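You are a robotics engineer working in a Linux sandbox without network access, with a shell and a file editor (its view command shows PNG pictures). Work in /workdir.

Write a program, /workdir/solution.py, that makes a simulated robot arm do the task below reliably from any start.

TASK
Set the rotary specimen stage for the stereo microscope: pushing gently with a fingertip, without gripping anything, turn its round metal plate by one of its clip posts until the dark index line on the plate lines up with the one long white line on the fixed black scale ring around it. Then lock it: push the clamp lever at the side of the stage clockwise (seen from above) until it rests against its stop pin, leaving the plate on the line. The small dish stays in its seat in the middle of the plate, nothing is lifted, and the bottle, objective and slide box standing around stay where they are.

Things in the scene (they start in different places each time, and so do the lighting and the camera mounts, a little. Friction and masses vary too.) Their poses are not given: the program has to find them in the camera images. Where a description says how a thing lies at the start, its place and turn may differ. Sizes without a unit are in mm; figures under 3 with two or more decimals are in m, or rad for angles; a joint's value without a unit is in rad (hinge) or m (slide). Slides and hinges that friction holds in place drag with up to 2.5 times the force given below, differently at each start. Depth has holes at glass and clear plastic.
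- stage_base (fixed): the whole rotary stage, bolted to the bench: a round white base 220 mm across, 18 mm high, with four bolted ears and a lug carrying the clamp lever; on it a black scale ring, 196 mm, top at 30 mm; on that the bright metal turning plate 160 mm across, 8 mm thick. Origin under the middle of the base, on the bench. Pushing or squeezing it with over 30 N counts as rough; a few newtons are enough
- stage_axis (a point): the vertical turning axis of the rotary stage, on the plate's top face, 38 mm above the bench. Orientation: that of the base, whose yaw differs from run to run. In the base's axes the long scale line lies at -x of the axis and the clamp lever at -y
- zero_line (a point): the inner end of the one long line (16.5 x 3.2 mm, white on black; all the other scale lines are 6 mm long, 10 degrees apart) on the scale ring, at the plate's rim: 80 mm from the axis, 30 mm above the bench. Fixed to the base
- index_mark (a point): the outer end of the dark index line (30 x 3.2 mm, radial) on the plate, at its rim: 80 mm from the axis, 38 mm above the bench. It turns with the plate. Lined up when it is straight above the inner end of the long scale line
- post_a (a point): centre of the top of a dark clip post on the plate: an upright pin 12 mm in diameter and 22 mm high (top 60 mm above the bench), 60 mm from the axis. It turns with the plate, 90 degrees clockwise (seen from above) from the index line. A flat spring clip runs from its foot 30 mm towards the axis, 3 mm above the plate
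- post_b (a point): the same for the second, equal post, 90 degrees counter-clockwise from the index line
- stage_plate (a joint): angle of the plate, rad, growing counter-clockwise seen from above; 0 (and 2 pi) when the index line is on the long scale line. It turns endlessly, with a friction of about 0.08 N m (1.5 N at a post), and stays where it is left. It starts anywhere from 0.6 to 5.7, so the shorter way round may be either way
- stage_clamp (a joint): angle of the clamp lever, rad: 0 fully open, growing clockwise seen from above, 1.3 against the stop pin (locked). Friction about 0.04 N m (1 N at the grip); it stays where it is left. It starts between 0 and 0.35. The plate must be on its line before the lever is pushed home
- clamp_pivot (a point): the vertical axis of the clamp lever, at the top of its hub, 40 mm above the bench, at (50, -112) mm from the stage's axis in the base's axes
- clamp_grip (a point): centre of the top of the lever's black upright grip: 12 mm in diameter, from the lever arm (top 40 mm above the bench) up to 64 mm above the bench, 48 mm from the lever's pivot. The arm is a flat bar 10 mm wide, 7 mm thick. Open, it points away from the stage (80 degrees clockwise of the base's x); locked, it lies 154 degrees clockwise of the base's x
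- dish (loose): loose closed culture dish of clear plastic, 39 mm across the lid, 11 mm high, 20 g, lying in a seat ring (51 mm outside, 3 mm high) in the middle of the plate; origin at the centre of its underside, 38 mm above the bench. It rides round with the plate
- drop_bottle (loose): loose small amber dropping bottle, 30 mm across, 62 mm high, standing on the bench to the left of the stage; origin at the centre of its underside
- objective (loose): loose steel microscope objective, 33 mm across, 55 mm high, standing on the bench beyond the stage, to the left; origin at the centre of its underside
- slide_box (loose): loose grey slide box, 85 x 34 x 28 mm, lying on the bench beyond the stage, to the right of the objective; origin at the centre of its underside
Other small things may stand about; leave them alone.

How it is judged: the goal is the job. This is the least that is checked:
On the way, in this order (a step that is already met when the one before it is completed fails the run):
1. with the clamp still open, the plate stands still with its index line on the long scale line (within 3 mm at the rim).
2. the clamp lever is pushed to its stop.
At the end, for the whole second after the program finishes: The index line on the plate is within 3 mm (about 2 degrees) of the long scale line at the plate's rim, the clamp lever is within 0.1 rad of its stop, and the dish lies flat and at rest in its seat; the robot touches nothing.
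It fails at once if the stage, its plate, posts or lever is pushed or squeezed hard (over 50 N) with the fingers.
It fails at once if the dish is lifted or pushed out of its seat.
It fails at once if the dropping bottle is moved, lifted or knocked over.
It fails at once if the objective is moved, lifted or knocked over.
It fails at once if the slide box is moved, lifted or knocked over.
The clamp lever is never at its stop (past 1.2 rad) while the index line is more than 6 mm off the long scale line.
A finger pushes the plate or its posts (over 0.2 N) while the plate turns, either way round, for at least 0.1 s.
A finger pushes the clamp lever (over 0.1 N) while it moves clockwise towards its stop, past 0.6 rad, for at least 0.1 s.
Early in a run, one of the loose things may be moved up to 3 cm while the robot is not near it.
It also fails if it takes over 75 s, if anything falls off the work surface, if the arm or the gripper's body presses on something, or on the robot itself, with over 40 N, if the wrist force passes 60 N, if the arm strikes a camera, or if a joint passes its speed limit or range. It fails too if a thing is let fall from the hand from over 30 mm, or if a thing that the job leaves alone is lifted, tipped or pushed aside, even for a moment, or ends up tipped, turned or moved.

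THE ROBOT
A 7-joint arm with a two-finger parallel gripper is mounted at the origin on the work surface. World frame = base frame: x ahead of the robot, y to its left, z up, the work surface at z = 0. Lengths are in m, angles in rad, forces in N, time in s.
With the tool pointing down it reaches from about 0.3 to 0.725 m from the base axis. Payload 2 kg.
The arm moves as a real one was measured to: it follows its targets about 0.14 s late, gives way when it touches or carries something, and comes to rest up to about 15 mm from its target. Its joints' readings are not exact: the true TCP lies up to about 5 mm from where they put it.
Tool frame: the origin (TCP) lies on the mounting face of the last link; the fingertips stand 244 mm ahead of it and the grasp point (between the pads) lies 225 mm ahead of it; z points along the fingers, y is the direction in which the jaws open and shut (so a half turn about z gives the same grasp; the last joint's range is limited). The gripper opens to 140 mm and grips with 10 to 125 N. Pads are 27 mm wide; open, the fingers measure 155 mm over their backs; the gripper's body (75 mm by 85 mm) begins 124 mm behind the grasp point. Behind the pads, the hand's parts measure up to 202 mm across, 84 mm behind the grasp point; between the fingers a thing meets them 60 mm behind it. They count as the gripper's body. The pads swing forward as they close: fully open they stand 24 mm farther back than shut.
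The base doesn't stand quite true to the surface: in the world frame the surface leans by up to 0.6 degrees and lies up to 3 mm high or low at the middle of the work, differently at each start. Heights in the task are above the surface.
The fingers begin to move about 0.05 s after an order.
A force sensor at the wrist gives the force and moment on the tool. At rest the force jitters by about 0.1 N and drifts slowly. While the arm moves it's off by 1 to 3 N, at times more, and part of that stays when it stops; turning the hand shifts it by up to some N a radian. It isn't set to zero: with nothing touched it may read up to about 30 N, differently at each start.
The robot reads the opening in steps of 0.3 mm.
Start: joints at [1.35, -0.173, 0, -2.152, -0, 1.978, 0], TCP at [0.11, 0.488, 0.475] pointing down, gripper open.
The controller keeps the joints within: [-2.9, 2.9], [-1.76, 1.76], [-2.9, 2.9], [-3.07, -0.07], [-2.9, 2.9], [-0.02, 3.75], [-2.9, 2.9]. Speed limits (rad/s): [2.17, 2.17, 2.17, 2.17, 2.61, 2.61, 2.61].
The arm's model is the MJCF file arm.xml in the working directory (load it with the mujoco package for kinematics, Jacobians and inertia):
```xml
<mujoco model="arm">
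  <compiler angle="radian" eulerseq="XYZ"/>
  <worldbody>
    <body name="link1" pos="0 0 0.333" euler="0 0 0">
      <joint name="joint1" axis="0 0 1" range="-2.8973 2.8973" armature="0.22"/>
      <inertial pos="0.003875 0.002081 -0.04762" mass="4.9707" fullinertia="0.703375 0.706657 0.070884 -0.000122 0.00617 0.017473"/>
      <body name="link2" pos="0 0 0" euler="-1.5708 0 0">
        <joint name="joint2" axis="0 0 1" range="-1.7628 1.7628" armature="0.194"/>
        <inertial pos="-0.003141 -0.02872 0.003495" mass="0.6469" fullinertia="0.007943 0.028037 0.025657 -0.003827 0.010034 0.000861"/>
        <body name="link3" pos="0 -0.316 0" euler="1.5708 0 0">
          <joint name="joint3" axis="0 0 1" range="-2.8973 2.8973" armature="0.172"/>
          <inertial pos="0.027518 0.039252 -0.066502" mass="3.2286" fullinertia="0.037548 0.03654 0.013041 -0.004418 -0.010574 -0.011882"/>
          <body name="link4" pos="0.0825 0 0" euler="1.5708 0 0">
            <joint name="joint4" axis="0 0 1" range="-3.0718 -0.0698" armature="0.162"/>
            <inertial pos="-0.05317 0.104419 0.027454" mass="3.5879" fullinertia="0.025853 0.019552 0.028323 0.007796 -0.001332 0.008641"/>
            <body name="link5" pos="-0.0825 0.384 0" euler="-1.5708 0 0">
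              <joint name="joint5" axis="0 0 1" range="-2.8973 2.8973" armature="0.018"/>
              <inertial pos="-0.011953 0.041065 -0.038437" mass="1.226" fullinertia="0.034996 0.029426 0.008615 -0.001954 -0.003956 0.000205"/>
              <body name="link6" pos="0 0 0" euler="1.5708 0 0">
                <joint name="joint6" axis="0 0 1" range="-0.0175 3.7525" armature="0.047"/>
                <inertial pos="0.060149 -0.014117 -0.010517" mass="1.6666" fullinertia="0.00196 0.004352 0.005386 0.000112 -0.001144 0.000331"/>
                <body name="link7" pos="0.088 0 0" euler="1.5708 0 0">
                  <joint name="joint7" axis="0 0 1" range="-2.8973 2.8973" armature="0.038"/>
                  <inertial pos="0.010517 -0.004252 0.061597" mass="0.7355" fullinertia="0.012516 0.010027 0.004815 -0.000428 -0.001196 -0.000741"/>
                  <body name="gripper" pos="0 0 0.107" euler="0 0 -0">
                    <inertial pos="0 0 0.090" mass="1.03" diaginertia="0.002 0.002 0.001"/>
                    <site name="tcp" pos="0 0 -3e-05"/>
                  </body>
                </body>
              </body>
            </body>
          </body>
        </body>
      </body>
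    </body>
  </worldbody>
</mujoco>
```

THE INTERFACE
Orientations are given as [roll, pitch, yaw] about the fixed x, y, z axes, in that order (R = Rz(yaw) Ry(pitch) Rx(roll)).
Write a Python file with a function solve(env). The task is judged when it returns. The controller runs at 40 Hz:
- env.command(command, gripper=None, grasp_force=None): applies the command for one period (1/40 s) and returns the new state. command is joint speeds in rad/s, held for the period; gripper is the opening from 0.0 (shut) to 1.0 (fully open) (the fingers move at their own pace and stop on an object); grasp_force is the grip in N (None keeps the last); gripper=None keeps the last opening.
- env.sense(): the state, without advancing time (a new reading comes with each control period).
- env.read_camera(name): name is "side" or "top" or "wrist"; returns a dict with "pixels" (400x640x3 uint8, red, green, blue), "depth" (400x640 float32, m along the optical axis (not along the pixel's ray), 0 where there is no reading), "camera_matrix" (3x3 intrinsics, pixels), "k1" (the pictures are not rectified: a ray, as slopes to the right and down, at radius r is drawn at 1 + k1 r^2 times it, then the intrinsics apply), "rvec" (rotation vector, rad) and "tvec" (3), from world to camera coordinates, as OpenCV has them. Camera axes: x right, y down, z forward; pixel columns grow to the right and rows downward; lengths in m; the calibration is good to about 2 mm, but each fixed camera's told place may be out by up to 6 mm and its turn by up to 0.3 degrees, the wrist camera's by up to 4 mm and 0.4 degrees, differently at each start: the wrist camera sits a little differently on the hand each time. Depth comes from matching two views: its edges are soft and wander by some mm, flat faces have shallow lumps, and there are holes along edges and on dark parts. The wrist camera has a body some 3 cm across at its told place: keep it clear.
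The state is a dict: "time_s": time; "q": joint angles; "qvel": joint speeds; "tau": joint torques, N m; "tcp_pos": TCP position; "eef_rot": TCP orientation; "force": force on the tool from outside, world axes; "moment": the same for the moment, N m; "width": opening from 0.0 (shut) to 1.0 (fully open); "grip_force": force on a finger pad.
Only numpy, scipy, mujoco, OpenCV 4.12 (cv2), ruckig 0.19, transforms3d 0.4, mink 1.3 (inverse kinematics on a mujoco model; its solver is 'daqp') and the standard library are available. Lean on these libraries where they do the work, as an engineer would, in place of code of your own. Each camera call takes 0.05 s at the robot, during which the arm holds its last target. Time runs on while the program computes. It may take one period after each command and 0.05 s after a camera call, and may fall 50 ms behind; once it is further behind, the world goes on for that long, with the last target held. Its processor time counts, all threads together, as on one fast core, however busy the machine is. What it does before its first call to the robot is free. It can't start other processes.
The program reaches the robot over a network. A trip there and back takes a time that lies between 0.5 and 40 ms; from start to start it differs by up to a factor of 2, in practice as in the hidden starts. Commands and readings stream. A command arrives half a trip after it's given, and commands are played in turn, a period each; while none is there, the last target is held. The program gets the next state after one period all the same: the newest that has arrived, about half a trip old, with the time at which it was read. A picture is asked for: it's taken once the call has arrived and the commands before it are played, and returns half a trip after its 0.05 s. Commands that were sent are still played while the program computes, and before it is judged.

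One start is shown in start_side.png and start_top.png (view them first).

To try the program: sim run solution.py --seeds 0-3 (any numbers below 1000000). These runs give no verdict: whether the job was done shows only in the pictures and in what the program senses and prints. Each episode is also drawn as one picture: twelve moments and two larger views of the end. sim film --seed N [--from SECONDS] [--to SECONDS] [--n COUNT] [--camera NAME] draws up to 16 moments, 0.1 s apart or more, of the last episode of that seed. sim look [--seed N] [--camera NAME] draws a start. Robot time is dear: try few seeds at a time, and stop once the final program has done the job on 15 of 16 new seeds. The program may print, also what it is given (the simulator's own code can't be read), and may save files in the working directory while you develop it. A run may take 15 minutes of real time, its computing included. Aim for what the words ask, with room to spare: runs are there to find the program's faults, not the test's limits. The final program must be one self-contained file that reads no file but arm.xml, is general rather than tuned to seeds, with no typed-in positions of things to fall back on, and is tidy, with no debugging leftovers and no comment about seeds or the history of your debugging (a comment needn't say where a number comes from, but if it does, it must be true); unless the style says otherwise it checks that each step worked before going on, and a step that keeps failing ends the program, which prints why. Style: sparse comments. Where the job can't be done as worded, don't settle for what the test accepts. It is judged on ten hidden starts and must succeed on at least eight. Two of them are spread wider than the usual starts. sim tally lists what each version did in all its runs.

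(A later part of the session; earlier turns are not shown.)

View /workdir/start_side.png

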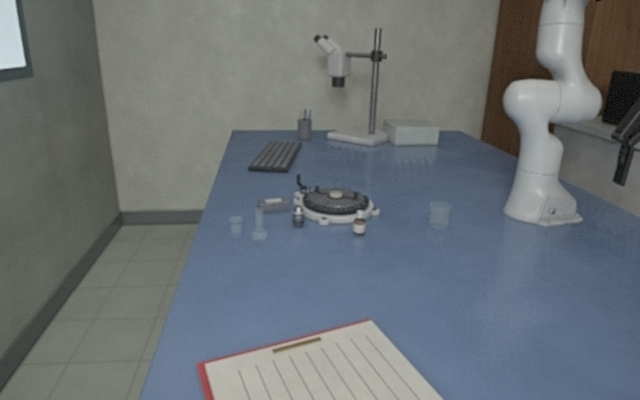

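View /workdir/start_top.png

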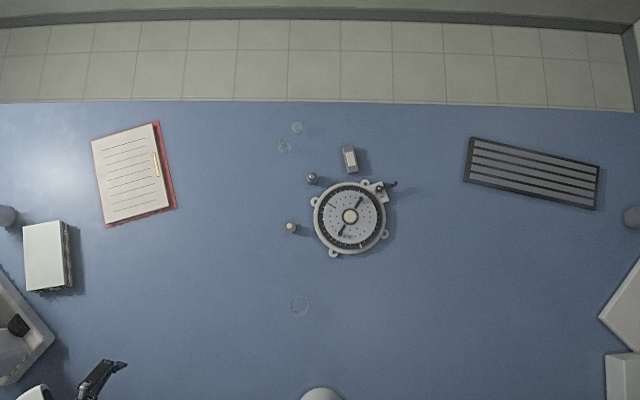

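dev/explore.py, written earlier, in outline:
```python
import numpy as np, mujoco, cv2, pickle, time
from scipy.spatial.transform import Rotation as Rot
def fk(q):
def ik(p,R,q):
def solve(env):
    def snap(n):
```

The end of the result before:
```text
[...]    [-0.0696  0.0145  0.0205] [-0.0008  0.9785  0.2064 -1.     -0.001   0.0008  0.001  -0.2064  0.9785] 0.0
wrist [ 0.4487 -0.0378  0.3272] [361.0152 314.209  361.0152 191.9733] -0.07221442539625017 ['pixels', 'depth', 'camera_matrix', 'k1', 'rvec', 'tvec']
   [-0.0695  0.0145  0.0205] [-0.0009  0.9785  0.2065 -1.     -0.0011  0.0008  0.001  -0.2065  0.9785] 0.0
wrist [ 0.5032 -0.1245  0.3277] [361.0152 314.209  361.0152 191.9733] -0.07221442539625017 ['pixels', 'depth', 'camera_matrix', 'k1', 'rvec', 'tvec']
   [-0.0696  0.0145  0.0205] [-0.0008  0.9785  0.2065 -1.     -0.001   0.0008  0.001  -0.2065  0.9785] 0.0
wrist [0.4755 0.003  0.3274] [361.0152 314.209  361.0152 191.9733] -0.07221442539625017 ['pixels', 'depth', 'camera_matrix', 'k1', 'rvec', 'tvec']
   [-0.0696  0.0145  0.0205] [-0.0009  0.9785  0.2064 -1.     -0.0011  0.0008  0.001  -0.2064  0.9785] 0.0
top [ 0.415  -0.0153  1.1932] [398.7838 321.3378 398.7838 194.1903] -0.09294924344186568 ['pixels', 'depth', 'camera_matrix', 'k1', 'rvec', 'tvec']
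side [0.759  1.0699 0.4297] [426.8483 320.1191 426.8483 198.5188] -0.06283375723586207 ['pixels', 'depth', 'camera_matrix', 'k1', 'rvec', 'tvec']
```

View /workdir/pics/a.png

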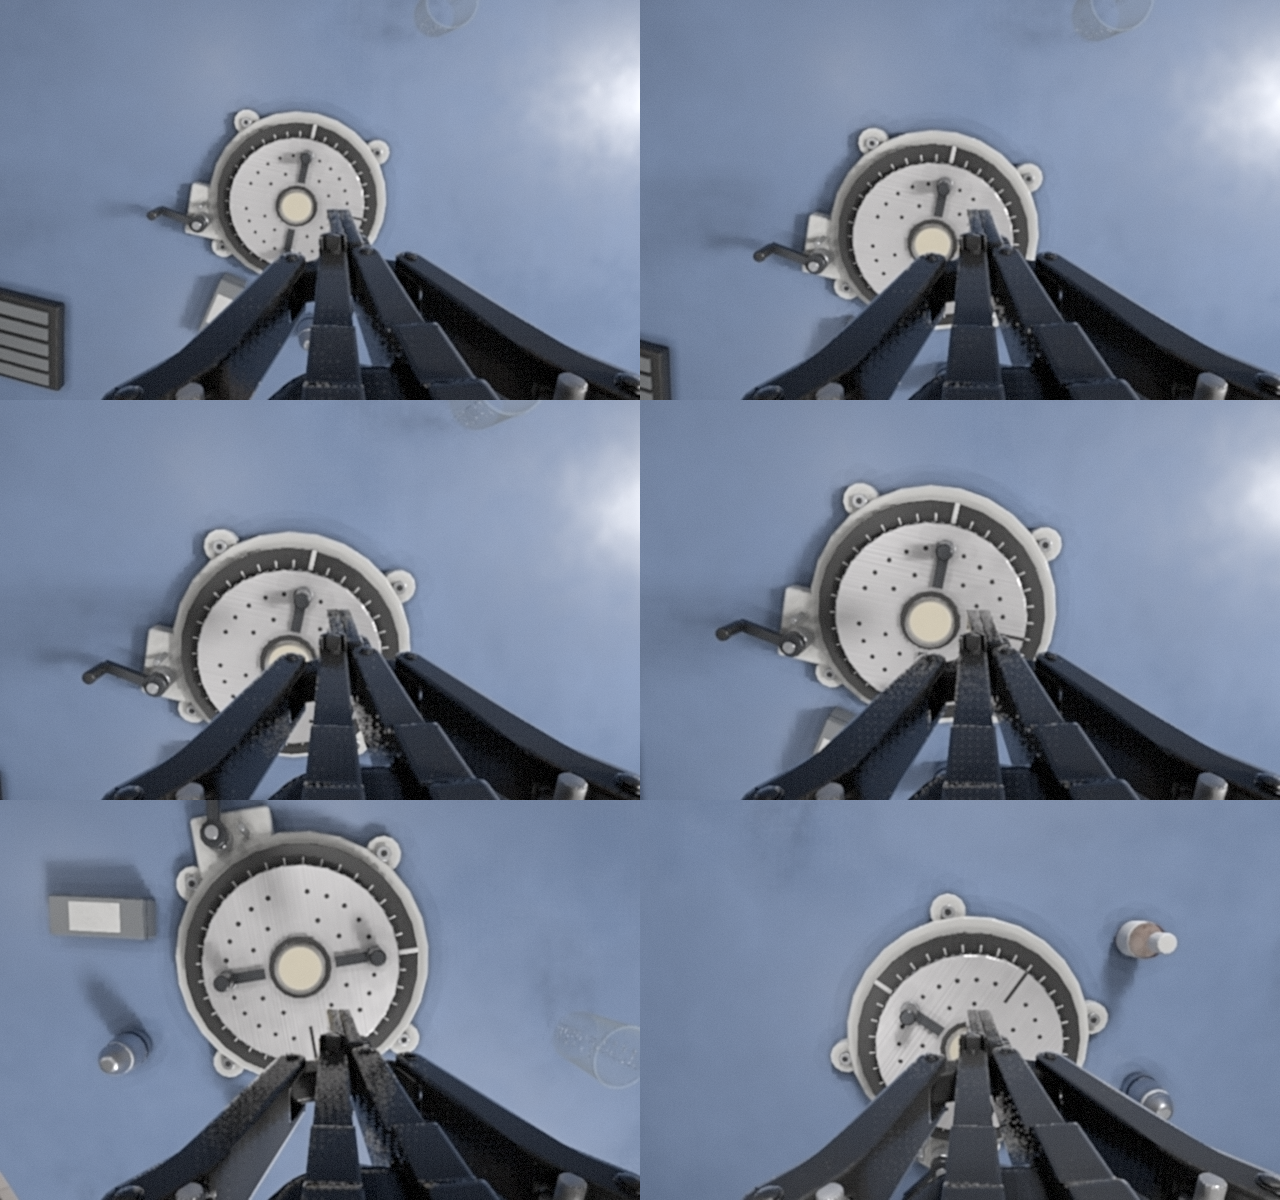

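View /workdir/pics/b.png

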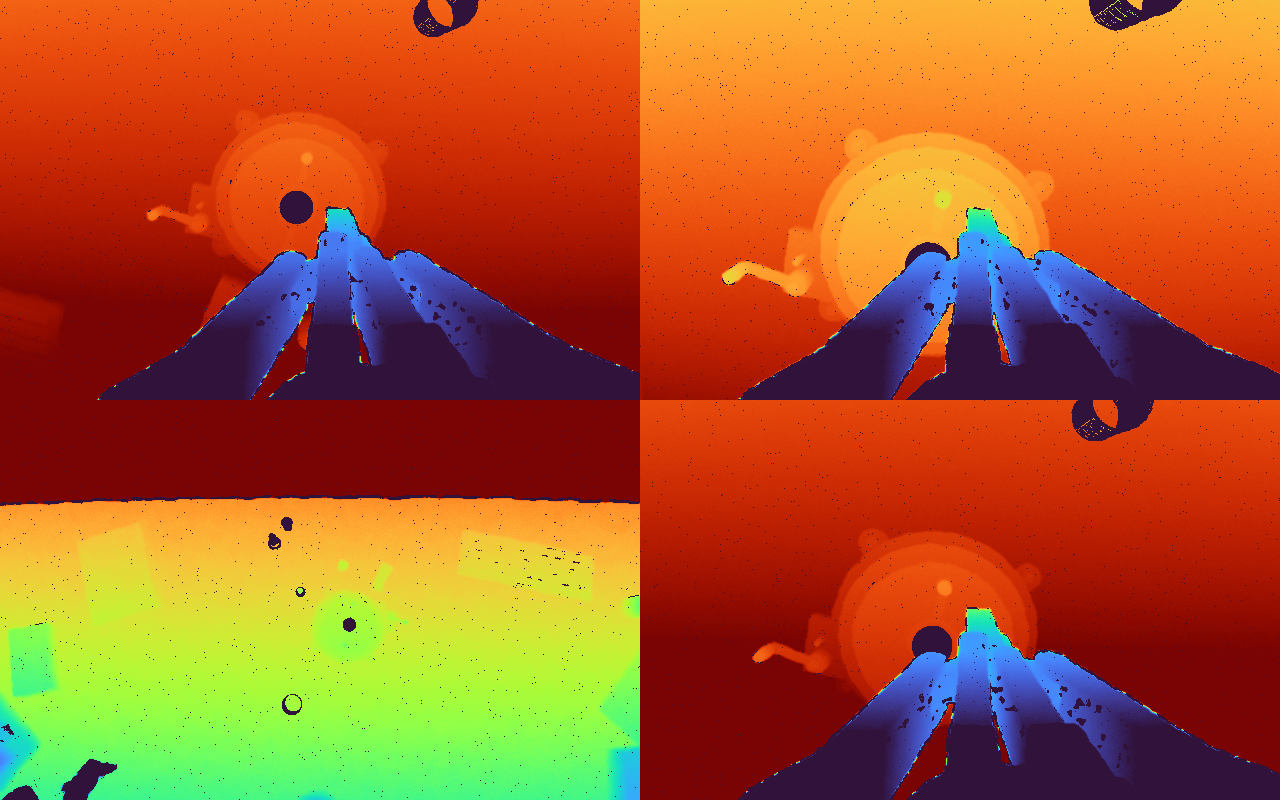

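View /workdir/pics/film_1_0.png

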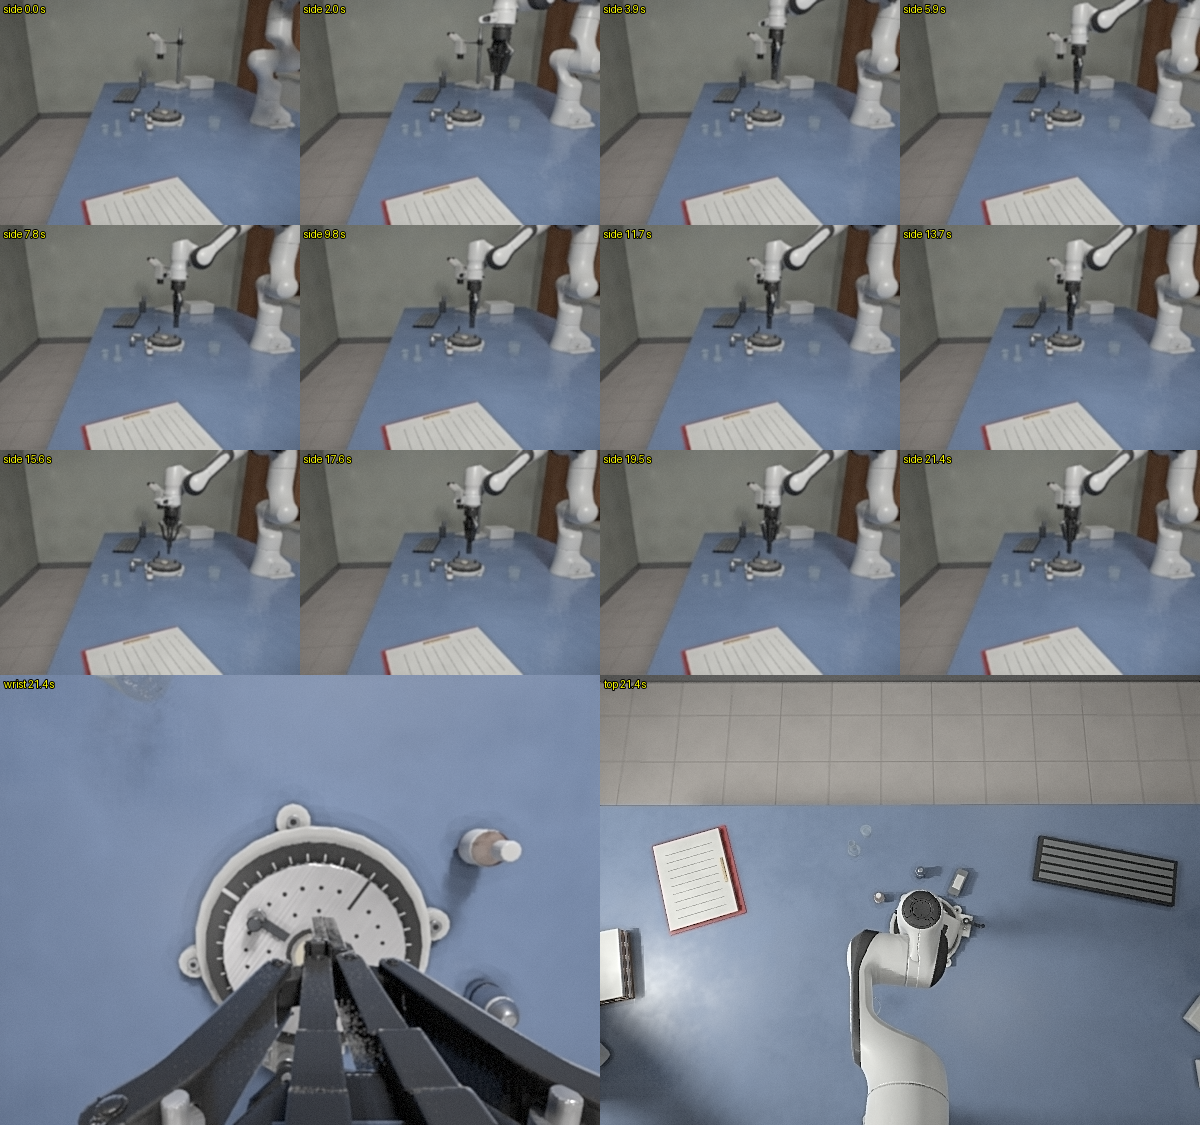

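```bash
cd /workdir; python -c "import matplotlib; print(matplotlib.__version__)"; cat > dev/v2.py <<'E'
import pickle,glob,cv2,numpy as np,sys,mujoco
sys.path.insert(0,'dev'); from explore import *
np.set_printoptions(precision=4,suppress=True,linewidth=170)
log,pics=pickle.load(open(glob.glob('data/ex_*')[0],'rb'))
qt=np.array([l[0] for l in log]); q=np.array([l[1]['q'] for l in log]); v=np.array([l[1]['qvel'] for l in log]); tau=np.array([l[1]['tau'] for l in log])
for i in range(325,420,3): print(i,round(log[i][1]['time_s'],3),(qt[i]-qt[329])*1000,(q[i]-q[329])*1000)
g=[];Js=[]
for a,b in zip(q,v):
    d.qpos[:]=a;d.qvel[:]=0;mujoco.mj_forward(m,d);g.append(d.qfrc_bias.copy());Js.append(fk(a)[2])
t=tau-np.array(g); Js=np.array(Js)
for lag in (0,1,2,3):
    e=np.roll(qt,lag,0)-q; rows=[]
    for i in range(10,len(q)):
        J=Js[i]; rows.append(np.c_[np.diag(e[i]),np.diag(-v[i]),J[:3].T@J[:3]@e[i],J[3:].T@J[3:]@e[i],-J[:3].T@J[:3]@v[i],-J[3:].T@J[3:]@v[i],np.eye(7)])
    A=np.vstack(rows); y=t[10:].ravel(); x=np.linalg.lstsq(A,y,rcond=None)[0]; print(lag,np.std(A@x-y),np.std(y),x.round(1))
n,c,s=pics[3]
R=cv2.Rodrigues(np.array(c['rvec']))[0]; K=c['camera_matrix']; T=Rot.from_euler('xyz',s['eef_rot']).as_matrix()
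for r in range(205,245,3):
    uv=np.array([[u,r] for u in range(324,358,5)],float); xy=cv2.undistortPoints(uv[:,None],K,np.array([c['k1'],0,0,0]))[:,0]
    z=c['depth'][r,324:358:5]; P=(np.c_[xy,np.ones(len(z))]*z[:,None]-np.ravel(c['tvec']))@R; print(r,((P-s['tcp_pos'])@T*1000).round().astype(int).tolist())
cv2.imwrite('pics/a.png',cv2.resize(pics[7][1]['pixels'][90:300,200:480,::-1],None,fx=4,fy=4,interpolation=cv2.INTER_CUBIC))
E
python dev/v2.py
```

View /workdir/pics/a.png

```text
325 8.5 [0. 0. 0. 0. 0. 0. 0.] [-0.006  -0.0022 -0.0059  0.0172 -0.0188 -0.0013  0.0091]
328 8.575 [0. 0. 0. 0. 0. 0. 0.] [-0.0107 -0.0121 -0.0175  0.01    0.0029 -0.0064  0.0036]
331 8.808 [ 0.0033  0.0389  0.      0.0473  0.     -0.0084  0.0033] [ 0.0001 -0.0199 -0.0157  0.0063 -0.0167 -0.0062  0.0057]
334 8.883 [ 0.0482  0.5615  0.      0.6831  0.     -0.1216  0.0482] [-0.0086 -0.0088  0.0035 -0.007  -0.019   0.0136 -0.002 ]
337 8.958 [ 0.1822  2.1207  0.      2.5799  0.     -0.4592  0.1821] [-0.0086 -0.0227 -0.0011 -0.001   0.0009  0.0802 -0.0055]
340 9.033 [ 0.4353  5.0675  0.      6.1648  0.     -1.0973  0.4352] [-0.0069 -0.0218  0.0002 -0.0079 -0.0076  0.3236  0.0202]
343 9.108 [ 0.8221  9.5709  0.     11.6434  0.     -2.0724  0.822 ] [-0.0015 -0.0119 -0.0272  0.014  -0.0268  0.8285  0.0069]
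346 9.183 [ 1.3437 15.6427  0.     19.0299  0.     -3.3872  1.3435] [ 0.0074  0.1966 -0.0099 -0.0106 -0.0309  1.8219  0.0066]
349 9.258 [ 1.9896 23.1622  0.     28.1776  0.     -5.0154  1.9893] [-0.0037  0.9221  0.067   0.004  -0.0095  3.548   0.0024]
352 9.333 [ 2.7402 31.9009  0.     38.8086  0.0001 -6.9076  2.7399] [-0.0037  2.4688  0.2908  0.3795 -0.0181  5.669   0.0025]
355 9.408 [ 3.5688 41.548   0.     50.5445  0.0001 -8.9965  3.5684] [-0.0008  5.766   0.6682  3.281  -0.0008  6.5917 -0.004 ]
358 9.483 [  4.4438  51.7342   0.      62.9364   0.0001 -11.2022   4.4433] [-0.0066 11.2044  1.1613  9.6216 -0.0121  6.604  -0.0038]
361 9.558 [  5.3305  62.0576   0.      75.4952   0.0001 -13.4376   5.3299] [-0.0007 18.7508  1.6875 18.7488 -0.0174  6.6124 -0.0011]
364 9.633 [  6.1938  72.1077   0.      87.7214   0.0001 -15.6138   6.1931] [-0.006  27.984   2.2276 29.716  -0.0192  6.6166 -0.    ]
367 9.708 [  6.9998  81.4906   0.      99.1361   0.0001 -17.6455   6.999 ] [ 0.0008 38.2574  2.7125 41.5426 -0.0065  6.5959 -0.004 ]
370 9.783 [  7.7182  89.8539   0.     109.3103   0.0001 -19.4564   7.7173] [-0.0125 48.9844  3.1911 53.4799 -0.01    6.6023  0.0074]
373 9.858 [  8.3244  96.9114   0.     117.8959   0.0002 -20.9846   8.3234] [ 0.006  59.4901  3.621  64.8947 -0.0044  6.6024  0.0081]
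376 9.933 [  8.8016 102.4677   0.     124.6555   0.0002 -22.1877   8.8006] [-0.0128 69.2074  4.0193 75.3002 -0.0275  6.5945  0.0115]
379 10.008 [  9.1432 106.4438   0.     129.4924   0.0002 -23.0487   9.1421] [-0.0161 77.746   4.3492 84.3032  0.0039  6.5957 -0.0061]
382 10.083 [  9.3542 108.9008   0.     132.4815   0.0002 -23.5807   9.3531] [-0.0064 84.704   4.6023 91.6381 -0.0143  6.6062  0.0037]
385 10.158 [  9.4543 110.0657   0.     133.8987   0.0002 -23.833    9.4532] [-0.01   90.024   4.7605 97.1745  0.005   6.6085  0.0063]
388 10.233 [  9.4792 110.3559   0.     134.2517   0.0002 -23.8958   9.4781] [ -0.0034  93.592    4.879  100.9202  -0.0079   6.6192   0.0104]
391 10.308 [  9.4796 110.3609   0.     134.2578   0.0002 -23.8969   9.4785] [ -0.0134  95.6492   4.9147 103.0831  -0.0084   6.5898   0.0076]
394 10.383 [  9.4796 110.3609   0.     134.2578   0.0002 -23.8969   9.4785] [ -0.0038  96.4865   4.9155 103.9838  -0.0032   6.616   -0.0005]
397 10.458 [  9.4796 110.3609   0.     134.2578   0.0002 -23.8969   9.4785] [ -0.0031  96.5793   4.9317 104.1995  -0.0132   6.6105  -0.005 ]
400 10.533 [  9.4796 110.3609   0.     134.2578   0.0002 -23.8969   9.4785] [  0.0012  96.573    4.9146 104.2657  -0.0117   6.6125   0.0078]
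403 10.608 [  9.4796 110.3609   0.     134.2578   0.0002 -23.8969   9.4785] [  0.013   96.559    4.92   104.2699  -0.0053   6.5963   0.0037]
406 10.683 [  9.4796 110.3609   0.     134.2578   0.0002 -23.8969   9.4785] [  0.0093  96.5744   4.9389 104.2834  -0.0108   6.6104  -0.0013]
409 10.758 [  9.4796 110.3609   0.     134.2578   0.0002 -23.8969   9.4785] [  0.003   96.5698   4.9425 104.2727  -0.0059   6.5924   0.0026]
412 10.833 [  9.4796 110.3609   0.     134.2578   0.0002 -23.8969   9.4785] [ -0.0094  96.5798   4.9279 104.2794  -0.0219   6.6054   0.0161]
415 10.908 [  9.4796 110.3609   0.     134.2578   0.0002 -23.8969   9.4785] [ -0.0033  96.585    4.9295 104.2765  -0.0174   6.6155  -0.0034]
418 10.983 [  9.4796 110.3609   0.     134.2578   0.0002 -23.8969   9.4785] [ -0.011   96.5884   4.9423 104.2661  -0.0085   6.6072  -0.012 ]
0 0.06060889647040903 0.720293786263681 [ 41.4  27.7  45.2  29.3 -94.7  24.2  10.5   6.4   5.2   7.3   6.2   0.5   2.6   1.3 343.4  13.   38.9   2.   -0.   -0.1   0.    0.   -0.    0.   -0. ]
1 0.02280744059689514 0.720293786263681 [ 39.5  31.1  48.7  24.9 -67.   25.1  10.    5.2   6.1   7.    5.4  -1.7   2.    1.  401.4  15.   35.9   1.9  -0.   -0.1   0.1  -0.   -0.    0.   -0. ]
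2 0.053064079079968574 0.720293786263681 [  36.3   34.7   53.3   20.9 -133.3   26.2    9.4    4.     6.6    5.     4.6   -2.     1.4    0.7  443.1   15.3   29.     1.6    0.    -0.1    0.1   -0.    -0.    -0.
   -0. ]
3 0.09259936642330965 0.720293786263681 [  32.7   37.7   57.8   17.9 -258.    27.4    9.2    2.9    6.7    2.2    4.    -0.9    0.8    0.4  465.4   14.1   19.1    1.1   -0.    -0.1    0.1   -0.    -0.    -0.
   -0.1]
205 [[34, 3, 439], [34, -3, 436], [34, -9, 437], [34, -15, 438], [34, -21, 438], [34, -27, 438], [34, -33, 438]]
208 [[38, 3, 438], [-70, 15, 21], [-70, 15, 21], [-70, 15, 21], [27, -17, 396], [-70, 15, 21], [38, -33, 438]]
211 [[41, 3, 436], [-12, 6, 236], [-12, 2, 236], [-12, -1, 237], [-12, -4, 237], [-70, 15, 21], [42, -33, 440]]
214 [[45, 3, 437], [-12, 6, 230], [-12, 3, 230], [-12, 0, 230], [-12, -3, 228], [-12, -6, 231], [45, -32, 435]]
217 [[48, 3, 435], [-11, 6, 226], [-12, 3, 224], [-12, 0, 221], [-12, -3, 223], [-12, -6, 224], [-70, 15, 21]]
220 [[52, 3, 434], [-12, 6, 217], [-12, 4, 216], [-12, 1, 217], [-12, -2, 217], [-12, -5, 216], [-5, -11, 242]]
223 [[55, 3, 434], [-11, 6, 214], [-13, 4, 209], [-12, 1, 211], [-12, -2, 210], [-12, -4, 211], [-12, -7, 211]]
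226 [[60, 3, 435], [-10, 7, 210], [-12, 4, 205], [-12, 1, 206], [-12, -1, 206], [-12, -4, 205], [-12, -6, 204]]
229 [[62, 3, 432], [-10, 7, 206], [-12, 4, 199], [-12, 2, 200], [-12, -1, 201], [-12, -3, 200], [-12, -6, 200]]
232 [[-12, 10, 196], [-16, 8, 182], [-18, 6, 178], [-17, 3, 180], [-11, -1, 197], [-12, -3, 196], [-11, -6, 197]]
235 [[-18, 10, 174], [-18, 8, 174], [-18, 6, 173], [-18, 4, 173], [-17, 1, 175], [-12, -3, 192], [-12, -5, 191]]
238 [[-16, 10, 175], [-17, 8, 172], [-17, 6, 172], [-17, 4, 173], [-16, 1, 173], [-12, -2, 187], [-12, -5, 187]]
241 [[-70, 15, 21], [-16, 8, 172], [-15, 6, 173], [-15, 4, 173], [-15, 1, 172], [-12, -2, 183], [-12, -4, 182]]
244 [[-70, 15, 21], [-14, 8, 173], [-14, 6, 171], [-14, 4, 172], [-14, 1, 173], [-11, -2, 180], [-11, -4, 180]]
Traceback (most recent call last):
  File "<string>", line 1, in <module>
    import matplotlib; print(matplotlib.__version__)
    ^^^^^^^^^^^^^^^^^
ModuleNotFoundError: No module named 'matplotlib'
```

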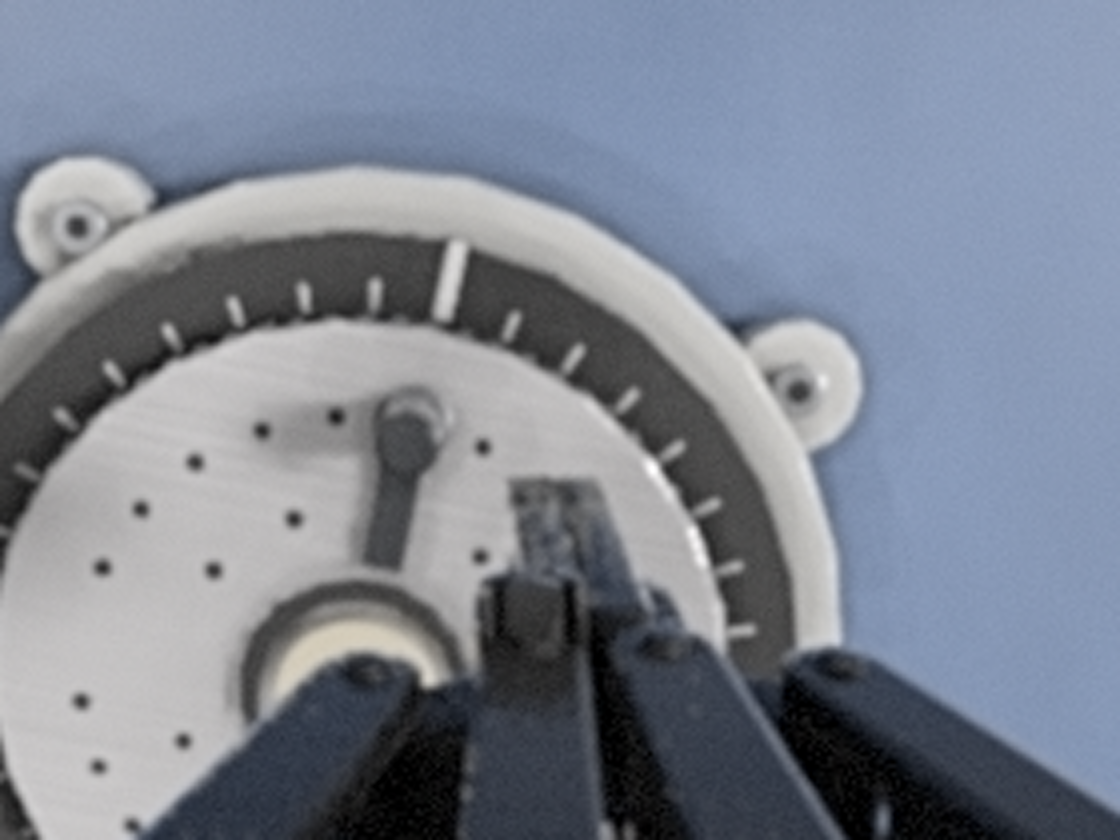

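```bash
cd /workdir; cat > dev/v3.py <<'E'
import pickle,glob,numpy as np,sys,mujoco
sys.path.insert(0,'dev'); from explore import *
np.set_printoptions(precision=3,suppress=True,linewidth=170)
log,pics=pickle.load(open(glob.glob('data/ex_*')[0],'rb'))
q=np.array([l[1]['q'] for l in log]); v=np.array([l[1]['qvel'] for l in log]); tau=np.array([l[1]['tau'] for l in log]); F=np.array([l[1]['force'] for l in log])
a=np.gradient(v,0.025,axis=0); r=[]
for i in range(len(q)):
    d.qpos[:]=q[i];d.qvel[:]=v[i];d.qacc[:]=a[i];mujoco.mj_inverse(m,d);r.append(tau[i]-d.qfrc_inverse)
r=np.array(r)
for j in range(7):
    out=[]
    for lo,hi in((-3,-.2),(-.2,-.05),(-.05,-.01),(-.01,-.003),(.003,.01),(.01,.05),(.05,.2),(.2,3)):
        k=(v[:,j]>lo)&(v[:,j]<hi); out.append(np.median(r[k,j]) if k.sum()>2 else np.nan)
    print(j,np.array(out))
print(F[330:470:6])
E
python dev/v3.py
```

```text
0 [-0.851 -1.63  -1.654 -1.618  0.63   0.596  0.576    nan]
1 [  nan   nan   nan   nan 0.171 0.152 0.212   nan]
2 [  nan   nan 0.241 0.09  0.408 0.397   nan   nan]
3 [-0.299 -0.399 -0.419 -0.46   1.39   1.392  1.386    nan]
4 [nan nan nan nan nan nan nan nan]
5 [  nan   nan   nan   nan 0.393 0.391 0.393 0.396]
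6 [-0.347 -0.424 -0.403 -0.394  0.394  0.391  0.39   0.339]
[[  5.057   7.117 -13.174]
 [  4.701   6.954 -13.213]
 [  4.626   6.87  -13.034]
 [  4.749   6.9   -13.047]
 [  4.781   7.068 -13.267]
 [  4.985   6.817 -13.596]
 [  5.124   6.662 -12.889]
 [  4.917   6.948 -12.861]
 [  4.49    7.218 -13.443]
 [  5.392   7.006 -13.582]
 [  5.132   6.95  -13.235]
 [  4.953   6.689 -13.216]
 [  4.901   6.871 -13.232]
 [  4.752   6.866 -13.496]
 [  4.805   6.969 -12.863]
 [  4.937   6.736 -13.284]
 [  4.983   7.128 -13.195]
 [  4.539   6.668 -13.204]
 [  4.628   6.593 -12.94 ]
 [  4.961   6.472 -12.591]
 [  4.592   6.405 -13.326]
 [  5.206   6.706 -13.002]
 [  4.892   6.91  -13.512]
 [  4.818   7.21  -13.336]]
```

```bash
cd /workdir; cat > solution.py <<'E'
"""Turn the rotary stage onto its zero line with a fingertip, then push its clamp lever home."""
from dataclasses import dataclass

import cv2
import mink
import mujoco
import numpy as np
from ruckig import InputParameter, Ruckig, Trajectory
from scipy.optimize import least_squares

DT = 1 / 40

# Stage dimensions; heights are above the bench, the pivot is in the base's axes.
PLATE_R, PLATE_Z = 0.080, 0.038
RING_R, RING_Z = 0.098, 0.030
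BASE_R = 0.110
POST_R, POST_Z = 0.060, 0.060
PIN_R = 0.006
PIVOT = np.array([0.050, -0.112])
LEVER_R, LEVER_Z, GRIP_Z = 0.048, 0.040, 0.064
LEVER_OPEN, LEVER_STOP = np.radians(-80), 1.3

TIP_LENGTH, TIP_HALF_THICKNESS = 0.244, 0.0075
WRIST_RANGE = 2.75
ARM_LAG = 0.17
JOINT_STIFFNESS = np.diag([40.0, 30, 50, 25, 35, 25, 10])
TOOL_STIFFNESS = np.diag([400.0, 400, 400, 15, 15, 15])
JOINT_FRICTION = np.array([0.9, 0.8, 0.6, 0.8, 0.0, 0.3, 0.3])

SURVEY_Z, HOVER_Z, POST_PUSH_Z, GRIP_PUSH_Z = 0.200, 0.090, 0.049, 0.052
APPROACH_GAP = 0.013
PLATE_TOLERANCE = 0.0012 / PLATE_R
LEVER_TOLERANCE = 0.06
BUMP_FORCE, JAM_FORCE, STOP_FORCE = 6.0, 12.0, 4.0


class StepFailed(Exception):
    pass


def wrap(angle):
    return (angle + np.pi) % (2 * np.pi) - np.pi


def unit(angle):
    return np.stack([np.cos(angle), np.sin(angle)], axis=-1)


def polar(centre, angles, radii, sideways=0.0):
    """Points of shape (angle, radius, 2) along rays, shifted counter-clockwise by `sideways`."""
    along, across = unit(angles)[:, None], unit(angles + np.pi / 2)[:, None]
    return centre + along * radii[:, None] + across * sideways


def peak_centre(values, score, best):
    """Centroid of the upper half of the peak of `score` at index `best`."""
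    low = np.flatnonzero(score < score[best] / 2)
    span = slice(low[low < best].max(initial=-1) + 1, low[low > best].min(initial=len(score)))
    return np.average(values[span], weights=score[span] - score[best] / 2)


class Picture:
    """A camera frame, sampled at world points on a level plane."""

    def __init__(self, frame):
        self.grey = cv2.cvtColor(frame["pixels"], cv2.COLOR_RGB2GRAY).astype(np.float32)
        self.depth = np.asarray(frame["depth"], np.float32)
        self.matrix, self.k1 = np.asarray(frame["camera_matrix"]), frame["k1"]
        self.rotation = cv2.Rodrigues(np.asarray(frame["rvec"], float))[0]
        self.position = -self.rotation.T @ np.ravel(frame["tvec"])

    def _sample(self, image, xy, z, interpolation):
        points = np.dstack([xy, np.full(xy.shape[:2], z)])
        rays = (points - self.position) @ self.rotation.T
        slopes = rays[..., :2] / rays[..., 2:]
        slopes *= 1 + self.k1 * np.sum(slopes**2, axis=-1, keepdims=True)
        pixels = (slopes * np.diag(self.matrix)[:2] + self.matrix[:2, 2]).astype(np.float32)
        return cv2.remap(image, pixels, None, interpolation), rays[..., 2]

    def brightness(self, xy, z):
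        return self._sample(self.grey, xy, z, cv2.INTER_LINEAR)[0]

    def height(self, xy, z):
        """World height of whatever is seen in the direction of each point; NaN at holes."""
        seen, expected = self._sample(self.depth, xy, z, cv2.INTER_NEAREST)
        return np.where(seen > 0, self.position[2] + (z - self.position[2]) * seen / expected, np.nan)


@dataclass
class Stage:
    centre: np.ndarray
    bench: float
    zero: float
    index: float

    @property
    def error(self):
        return wrap(self.index - self.zero)

    @property
    def yaw(self):
        return wrap(self.zero - np.pi)

    @property
    def pivot(self):
        return self.centre + PIVOT[0] * unit(self.yaw) + PIVOT[1] * unit(self.yaw + np.pi / 2)


def find_stage(picture):
    """Rough axis position: a raised disc with a dark ring, anywhere within reach."""
    cell, half = 0.003, 44
    grid = np.dstack(np.meshgrid(np.arange(0.15, 0.92, cell), np.arange(-0.55, 0.55, cell)))
    radius = np.hypot(*np.mgrid[-half:half + 1, -half:half + 1]) * cell
    shade = np.select([radius < PLATE_R, radius < RING_R, radius < BASE_R], [1.0, 0.0, 1.0], 0.6)
    relief = np.select([radius < PLATE_R, radius < RING_R, radius < BASE_R], [1.0, 0.8, 0.5], 0.0)
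    heights = np.clip(np.nan_to_num(picture.height(grid, RING_Z), nan=RING_Z / 2), -0.01, 0.07)
    score = sum(
        cv2.matchTemplate(np.float32(image), np.float32(template), cv2.TM_CCOEFF_NORMED) / 2
        for image, template in ((picture.brightness(grid, RING_Z), shade), (heights, relief)))
    _, best, _, (col, row) = cv2.minMaxLoc(score)
    if best < 0.45:
        raise StepFailed("the stage is not in the top camera's picture")
    return grid[row + half, col + half]


def fit_rim(picture, centre, z):
    """Centre of the edge between the bright plate and the black ring."""
    angles = np.linspace(0, 2 * np.pi, 120, endpoint=False)
    for reach in (0.016, 0.005):
        radii = PLATE_R + np.arange(-reach, reach, 0.0004)
        shade = cv2.GaussianBlur(picture.brightness(polar(centre, angles, radii), z), (9, 1), 2)
        edge = np.argmin(np.gradient(shade, axis=1), axis=1)
        points = centre + unit(angles) * radii[edge, None]
        fit = least_squares(lambda c: 1000 * np.linalg.norm(points - c[:2], axis=1) - 1000 * c[2],
                            [*centre, PLATE_R], loss="cauchy", ftol=1e-4)
        centre = fit.x[:2]
    if np.mean(np.abs(fit.fun) < 1.2) < 0.5 or abs(fit.x[2] - PLATE_R) > 0.004:
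        raise StepFailed("the plate's rim is not visible")
    return centre


def find_line(picture, centre, z, radii, sign, angles, name):
    """Direction of a thin radial line that is brighter (sign 1) or darker (-1) than both sides."""
    left, middle, right = (sign * np.log(picture.brightness(polar(centre, angles, radii, side), z) + 10)
                           for side in (-0.0042, 0.0, 0.0042))
    contrast = np.percentile(middle - np.maximum(left, right), 25, axis=1)
    best = np.argmax(contrast)
    if contrast[best] < 0.12:
        raise StepFailed(f"the {name} is not visible")
    return peak_centre(angles, np.median(middle - (left + right) / 2, axis=1), best)


def read_stage(picture, centre, bench, near=None):
    """Measure the axis and both lines, all the way round or only about the direction `near`."""
    angles = np.arange(-0.1, 2 * np.pi + 0.1, 0.006) if near is None else near + np.arange(-0.6, 0.6, 0.004)
    centre = fit_rim(picture, centre, bench + PLATE_Z)
    zero = find_line(picture, centre, bench + RING_Z, np.linspace(0.087, 0.095, 7), 1, angles, "long scale line")
    index = find_line(picture, centre, bench + PLATE_Z, np.linspace(0.054, 0.077, 14), -1, angles, "index line")
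    return Stage(centre, bench, zero, index)


def share_at_height(picture, xy, z):
    return np.mean(np.abs(picture.height(xy, z) - z) < 0.007, axis=1)


def survey_stage(picture, centre):
    plate = polar(centre, np.linspace(0, 2 * np.pi, 90), np.linspace(0.035, 0.065, 8))
    bench = np.nanmedian(picture.height(plate, PLATE_Z)) - PLATE_Z
    if not abs(bench) < 0.025:
        raise StepFailed("the plate is not at its height")
    stage = read_stage(picture, centre, bench)
    posts = polar(stage.centre, stage.index + np.array([-0.5, 0.5]) * np.pi, POST_R + np.linspace(-0.004, 0.004, 9))
    if np.any(picture.height(posts, bench + POST_Z) < bench + PLATE_Z + 0.008, axis=1).all():
        raise StepFailed("there are no posts beside the line taken for the index")
    return stage


def read_lever(picture, stage):
    """Clamp angle at which the heights of the lever's arm and grip fit best."""
    clamp = np.arange(-0.3, 1.6, 0.005)
    angles = stage.yaw + LEVER_OPEN - clamp
    parts = ((np.linspace(0.020, 0.038, 10), LEVER_Z), (LEVER_R + np.linspace(-0.003, 0.003, 7), GRIP_Z))
    score = np.mean([share_at_height(picture, polar(stage.pivot, angles, radii, side), stage.bench + z)
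                     for radii, z in parts for side in (-0.003, 0.0, 0.003)], axis=0)
    best = np.argmax(score)
    if score[best] < 0.35:
        raise StepFailed("the clamp lever is not visible")
    return peak_centre(clamp, score, best)


def profile(length, speed, acceleration):
    """Fractions of a rest-to-rest move, one for each control period."""
    length = max(length, 1e-5)
    limits, trajectory = InputParameter(1), Trajectory(1)
    limits.current_position, limits.target_position = [0.0], [length]
    limits.max_velocity, limits.max_acceleration, limits.max_jerk = [speed], [acceleration], [6 * acceleration]
    Ruckig(1).calculate(limits, trajectory)
    times = np.arange(DT, trajectory.duration + DT, DT)
    return [trajectory.at_time(min(t, trajectory.duration))[0][0] / length for t in times]


class Arm:
    """Leads the shut fingertip, pointing down, along poses (x, y, z, yaw)."""

    def __init__(self, env):
        self.env = env
        self.model = mujoco.MjModel.from_xml_path("arm.xml")
        self.config = mink.Configuration(self.model)
        self.hand = mink.FrameTask("tcp", "site", position_cost=1.0, orientation_cost=0.5)
        self.posture = mink.PostureTask(self.model, cost=[0, 0, 0.05, 0, 0, 0, 0])
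        self.posture.set_target(np.zeros(7))
        self.limits = [mink.ConfigurationLimit(self.model, min_distance_from_limits=0.06)]
        self.state = env.sense()
        self.target = np.array(self.state["q"])
        self.expected = self.target.copy()
        self.integral, self.friction = np.zeros(7), np.zeros(7)
        self.config.update(self.target)
        self.pose = np.append(self.state["tcp_pos"] - [0, 0, TIP_LENGTH], self.state["eef_rot"][2])
        self.force = np.array(self.state["force"])
        self.rest_force = self.force.copy()

    def step(self, pose):
        self.pose = np.array(pose)
        before = self.config.q
        self.hand.set_target(mink.SE3.from_rotation_and_translation(
            mink.SO3.from_rpy_radians(np.pi, 0, pose[3]), self.pose[:3] + [0, 0, TIP_LENGTH]))
        for _ in range(2):
            speeds = mink.solve_ik(self.config, [self.hand, self.posture], DT, "daqp", 1e-5, limits=self.limits)
            self.config.integrate_inplace(speeds, DT)
        wanted = self.config.q

        # The joints stick short of their targets: lead them by the deflection that
        # overcomes friction, and integrate what is left.
        jacobian = self.config.get_frame_jacobian("tcp", "site")
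        stiffness = JOINT_STIFFNESS + jacobian.T @ TOOL_STIFFNESS @ jacobian
        drag = JOINT_FRICTION * np.tanh((wanted - before) / DT / 0.002)
        self.friction += 0.35 * (np.linalg.solve(stiffness, drag) - self.friction)
        error = np.clip(self.expected - self.state["q"], -0.02, 0.02)
        self.integral = np.clip(self.integral + 3.0 * DT * error, -0.05, 0.05)
        goal = np.clip(wanted + self.friction + self.integral + 0.7 * error, *(self.model.jnt_range + [0.03, -0.03]).T)
        command = np.clip((goal - self.target) / DT, -1.7, 1.7)
        self.target += command * DT

        then = self.state["time_s"]
        self.state = self.env.command(command, gripper=0.0, grasp_force=20.0)
        self.expected += (wanted - self.expected) * -np.expm1((then - self.state["time_s"]) / ARM_LAG)
        self.force += 0.5 * (self.state["force"] - self.force)
        self.rest_force += DT / 2.0 * (self.force - self.rest_force)

    def follow(self, poses, limit=np.inf):
        """False if cut short because the force rose by more than `limit`."""
        for pose in poses:
            self.step(pose)
            if np.linalg.norm(self.force - self.rest_force) > limit:
                return False
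        return True

    def move(self, goal, speed=0.3, limit=np.inf):
        start, change = self.pose, goal - self.pose
        length = max(np.linalg.norm(change[:3]), 0.23 * abs(change[3]))
        return self.follow((start + s * change for s in profile(length, speed, 0.5)), limit)

    def settle(self, seconds):
        self.follow([self.pose] * round(seconds / DT))

    def check_arrival(self):
        miss = np.linalg.norm(self.state["tcp_pos"] - self.pose[:3] - [0, 0, TIP_LENGTH])
        if miss > 0.005:
            raise StepFailed(f"the arm stopped {1000 * miss:.0f} mm from its goal")

    def rise(self, z):
        self.move(np.array([*self.pose[:2], max(z, self.pose[2]), self.pose[3]]), 0.15)

    def look(self, camera="wrist"):
        return Picture(self.env.read_camera(camera))

    def camera_offset(self):
        """Where the wrist camera stands from the TCP, in the hand's level axes."""
        offset = self.look().position[:2] - self.state["tcp_pos"][:2]
        return unit(self.pose[3] + np.array([0, np.pi / 2])) @ offset


def wrist_angle(pose):
    return np.arctan2(pose[1], pose[0]) - pose[3]


@dataclass
class Sweep:
    """The fingertip's circle about a hinge, with the back of a pad flat against a pin."""

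    centre: np.ndarray
    radius: float
    z: float
    direction: float
    turn: float = 0.0

    def pose(self, pin_angle, gap=0.0):
        behind = self.direction * (PIN_R + TIP_HALF_THICKNESS + gap)
        xy = self.centre + self.radius * unit(pin_angle) - behind * unit(pin_angle + np.pi / 2)
        return np.array([*xy, self.z, pin_angle + self.turn])

    def wrist_use(self, *pin_angles):
        return max(abs(wrist_angle(self.pose(angle))) for angle in pin_angles)

    def enter(self, arm, pin_angle, hover):
        """Come down behind the pin and close the gap to it."""
        down = self.pose(pin_angle, APPROACH_GAP)
        arm.move(np.array([*down[:2], hover, down[3]]))
        arm.settle(0.6)
        arm.check_arrival()
        arm.rest_force = arm.force.copy()
        if not arm.move(down, 0.04, BUMP_FORCE):
            raise StepFailed("the fingertip met something on its way down")
        arm.settle(0.2)

    def push(self, arm, start, end, speed):
        fractions = profile(abs(end - start) * self.radius, speed, 0.1)
        if not arm.follow((self.pose(start + s * (end - start)) for s in fractions), JAM_FORCE):
            raise StepFailed("the push met too much resistance")

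    def leave(self, arm, hover):
        back = -self.direction * 0.008 * unit(arm.pose[3] - self.turn + np.pi / 2)
        arm.move(arm.pose + [*back, 0, 0], 0.05)
        arm.settle(0.15)
        arm.rise(hover)


class Job:
    def __init__(self, env):
        self.arm = Arm(env)
        self.stage = self.picture = self.camera_offset = None

    def survey(self, centre, yaw):
        """Look at the whole stage from straight above its axis."""
        axes = unit(yaw + np.array([0, np.pi / 2]))
        self.arm.move(np.array([*(centre - self.camera_offset @ axes), SURVEY_Z, yaw]))
        self.arm.settle(0.6)
        self.picture = self.arm.look()
        self.stage = survey_stage(self.picture, centre)

    def resurvey(self):
        # At the base's yaw the lever lies beside the fingers in the picture, not behind them.
        heading = np.arctan2(*self.stage.centre[::-1])
        yaw = heading + np.clip(wrap(self.stage.yaw - heading), 0.2 - WRIST_RANGE, WRIST_RANGE - 0.2)
        self.survey(self.stage.centre, yaw)

    def locate(self):
        self.camera_offset = self.arm.camera_offset()
        self.survey(find_stage(self.arm.look("top")), 0.0)

    def turn_plate(self):
        stage, arm = self.stage, self.arm
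        direction = -np.sign(stage.error)
        sweep = Sweep(stage.centre, POST_R, stage.bench + POST_PUSH_Z, direction)
        # The hand's x points outwards, which keeps the camera over the middle of the plate.
        starts = [wrap(stage.index + side) for side in (-np.pi / 2, np.pi / 2)]
        start = min(starts, key=lambda a: sweep.wrist_use(a, a - stage.error))
        end = start - stage.error
        reachable = sweep.wrist_use(start, end) < WRIST_RANGE
        if not reachable:
            start = min(starts, key=sweep.wrist_use)
            end = start - stage.error / 3
        hover = stage.bench + HOVER_Z
        try:
            sweep.enter(arm, start, hover)
            angle = start + direction * max(abs(end - start) - 0.17, -0.12)
            if abs(end - start) > 0.17:
                if not arm.move(sweep.pose(start), 0.025, JAM_FORCE):
                    raise StepFailed("the post does not give way")
                sweep.push(arm, start, angle, 0.045)
            else:
                arm.move(sweep.pose(angle), 0.025, JAM_FORCE)
            if reachable:
                self.creep_to_line(sweep, angle, end + direction * 0.25)
        finally:
            sweep.leave(arm, hover)

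    def creep_to_line(self, sweep, angle, last):
        """Push on, ever more slowly, watching the two lines close."""
        centre = self.stage.centre
        self.arm.settle(0.2)
        while sweep.direction * (last - angle) > 0:
            seen = read_stage(self.arm.look(), centre, self.stage.bench, near=self.stage.zero)
            centre, left = seen.centre, -sweep.direction * seen.error
            if left < 0.004:
                return
            rate = np.clip(1.6 * left, 0.025, 0.2)
            angles = angle + sweep.direction * rate * DT * np.arange(1, 5)
            if not self.arm.follow(map(sweep.pose, angles), JAM_FORCE):
                raise StepFailed("the plate is jammed")
            angle = angles[-1]
        raise StepFailed("the plate did not follow the finger")

    def push_lever(self):
        stage, arm = self.stage, self.arm
        start = stage.yaw + LEVER_OPEN - read_lever(self.picture, stage)
        stop = stage.yaw + LEVER_OPEN - LEVER_STOP
        sweeps = [Sweep(stage.pivot, LEVER_R, stage.bench + GRIP_PUSH_Z, -1.0, k * np.pi) for k in range(-1, 3)]
        sweep = min(sweeps, key=lambda s: s.wrist_use(start, stop))
        hover = stage.bench + HOVER_Z
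        try:
            sweep.enter(arm, start, hover)
            slow = stop + 0.22
            if not arm.move(sweep.pose(max(start, slow)), 0.025, JAM_FORCE):
                raise StepFailed("the lever does not give way")
            sweep.push(arm, max(start, slow), slow, 0.035)
            onward = unit(stop - np.pi / 2)
            drag = arm.force[:2] @ onward
            for angle in np.arange(slow, stop - 0.3, -0.006 / LEVER_R * DT):
                arm.step(sweep.pose(angle))
                if drag - arm.force[:2] @ onward > STOP_FORCE:
                    return
            raise StepFailed("the lever's stop was not felt")
        finally:
            sweep.leave(arm, hover)

    def plate_aligned(self):
        self.resurvey()
        print(f"index line {1000 * PLATE_R * self.stage.error:+.1f} mm from the long line")
        return abs(self.stage.error) < PLATE_TOLERANCE

    def lever_locked(self):
        self.resurvey()
        clamp = read_lever(self.picture, self.stage)
        print(f"lever at {clamp:.2f} rad, index line at {1000 * PLATE_R * self.stage.error:+.1f} mm")
        return clamp > LEVER_STOP - LEVER_TOLERANCE


def attempt(name, action, check, tries):
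    for _ in range(tries):
        try:
            action()
        except StepFailed as why:
            print(f"{name}: {why}")
        try:
            if check():
                return
        except StepFailed as why:
            print(f"{name}, checking: {why}")
    raise StepFailed(f"{name} failed {tries} times")


def solve(env):
    job = Job(env)
    try:
        attempt("finding the stage", job.locate, lambda: job.stage is not None, 3)
        attempt("turning the plate", job.turn_plate, job.plate_aligned, 4)
        attempt("locking the clamp", job.push_lever, job.lever_locked, 3)
        if abs(job.stage.error) > 2 * PLATE_TOLERANCE:
            raise StepFailed("the plate left the line while it was being locked")
        print("done: the plate is on the line and locked")
    except StepFailed as why:
        print(f"stopped: {why}")
E
cat > dev/logged.py <<'E'
import pickle, time, sys, numpy as np
sys.path.insert(0,'/workdir')
import solution
class W:
    def __init__(s,e): s.e=e; s.log=[]; s.pics=[]; s.arm=None
    def sense(s): return s.e.sense()
    def command(s,c,**k):
        st=s.e.command(c,**k); a=sys._getframe(1).f_locals['self']
        s.log.append((a.pose.copy(),a.target.copy(),a.config.q,st,sys._getframe(2).f_code.co_name)); return st
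    def read_camera(s,n):
        c=s.e.read_camera(n); s.pics.append((n,c,len(s.log),sys._getframe(2).f_code.co_name)); return c
def solve(env):
    w=W(env)
    try: solution.solve(w)
    finally:
        f='data/r_%d.pkl'%(time.time()*1000); print(f); pickle.dump((w.log,w.pics),open(f,'wb'))
E
cat > dev/offline.py <<'E'
import pickle,glob,sys,time,numpy as np,mujoco
sys.path.insert(0,'.'); from solution import *
from scipy.spatial.transform import Rotation as Rot
np.set_printoptions(precision=4,suppress=True,linewidth=170)
log,pics=pickle.load(open(glob.glob('data/ex_*')[0],'rb'))
c=find_stage(Picture(pics[0][1])); print(c)
for n,f,s in pics[3:]:
    if n!='wrist': continue
    t=time.time(); P=Picture(f)
    try:
        st=survey_stage(P,c); print(st,st.error,time.time()-t); print(read_lever(P,st))
    except StepFailed as e: print(e)
class Env:
    def __init__(s,fs):
        s.m=mujoco.MjModel.from_xml_path('arm.xml'); s.m.opt.gravity[:]=0; s.m.opt.timestep=.001; s.m.opt.noslip_iterations=3
        s.m.dof_frictionloss[:]=np.array([1.1,.9,.8,.9,.7,.39,.39])*fs
        s.d=mujoco.MjData(s.m); s.d.qpos[:]=[1.35,-.173,0,-2.152,0,1.978,0]; s.t=s.d.qpos.copy(); mujoco.mj_forward(s.m,s.d); s.Q=[np.zeros(7)]*2; s.L=[]
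    def sense(s):
        d=s.d; return dict(time_s=d.time,q=d.qpos.copy(),tcp_pos=d.site_xpos[0].copy(),eef_rot=Rot.from_matrix(d.site_xmat[0].reshape(3,3)).as_euler('xyz'),force=np.zeros(3))
    def command(s,c,**k):
        s.Q.append(c); s.t=s.t+s.Q.pop(0)*DT; d=s.d
        for i in range(25):
            J=np.zeros((6,7)); mujoco.mj_jacSite(s.m,d,J[:3],J[3:],0)
            d.qfrc_applied[:]=(JOINT_STIFFNESS+J.T@TOOL_STIFFNESS@J)@(s.t-d.qpos)-(np.diag([5,6,7,5,2,2,1])+J.T@np.diag([37,37,37,2,2,2])@J)@d.qvel+np.array([.5,.3,-.3,-.5,0,0,0])
            mujoco.mj_step(s.m,d)
        s.L.append(d.site_xpos[0]+d.site_xmat[0].reshape(3,3)[:,2]*.244); return s.sense()
for fs in (.6,1,1.5):
    e=Env(fs); a=Arm(e); a.move(np.array([.58,-.07,.2,0])); a.settle(.6); print(fs,e.d.time,(e.L[-1]-a.pose[:3])*1e3)
    sw=Sweep(np.array([.51,-.07]),.06,.049,-1); sw.enter(a,1.5,.09); print((e.L[-1]-a.pose[:3])*1e3); a.move(sw.pose(1.5),.025); n=len(e.L); sw.push(a,1.5,-1.4,.045); a.settle(.5)
    L=np.array(e.L[n:]); r=np.linalg.norm(L[:,:2]-sw.centre,axis=1); print(r.min(),r.max(),L[:,2].min(),L[:,2].max(),(e.L[-1]-a.pose[:3])*1e3,e.d.time)
E
python dev/offline.py
```

```text
[ 0.54  -0.091]
the index line is not visible
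the plate is not at its height
the plate is not at its height
the index line is not visible
the index line is not visible
Stage(centre=array([ 0.5313, -0.0912]), bench=np.float64(-8.160314570933996e-05), zero=np.float64(2.905764436550713), index=np.float64(1.3521154954207222)) -1.5536489411299907 0.012903690338134766
the clamp lever is not visible
Stage(centre=array([ 0.5303, -0.0927]), bench=np.float64(0.003054064242141559), zero=np.float64(2.9178229287450352), index=np.float64(1.346076473411291)) -1.5717464553337441 0.013778448104858398
the clamp lever is not visible
0.6 3.8249999999996898 [-1.1634  2.4658  0.7866]
[-0.3787  0.0905 -0.0093]
0.059600309984170256 0.06313614474018664 0.04855174474170193 0.05032718743376752 [0.3541 1.0707 0.4496] 13.54999999999793
1 3.8249999999996898 [-1.2043  2.2807 -0.0222]
[-0.6503  0.2939 -0.2031]
0.06053063660568389 0.06276833025827538 0.0481783916395194 0.050397053156115645 [0.2591 1.1362 0.4853] 13.54999999999793
1.5 3.8249999999996898 [-0.9133  1.7146 -0.3801]
[-0.9777 -0.057   0.0626]
0.06039667455441401 0.06431228079362956 0.04701409948968027 0.0499223415785596 [0.3831 1.132  0.4628] 13.54999999999793
```

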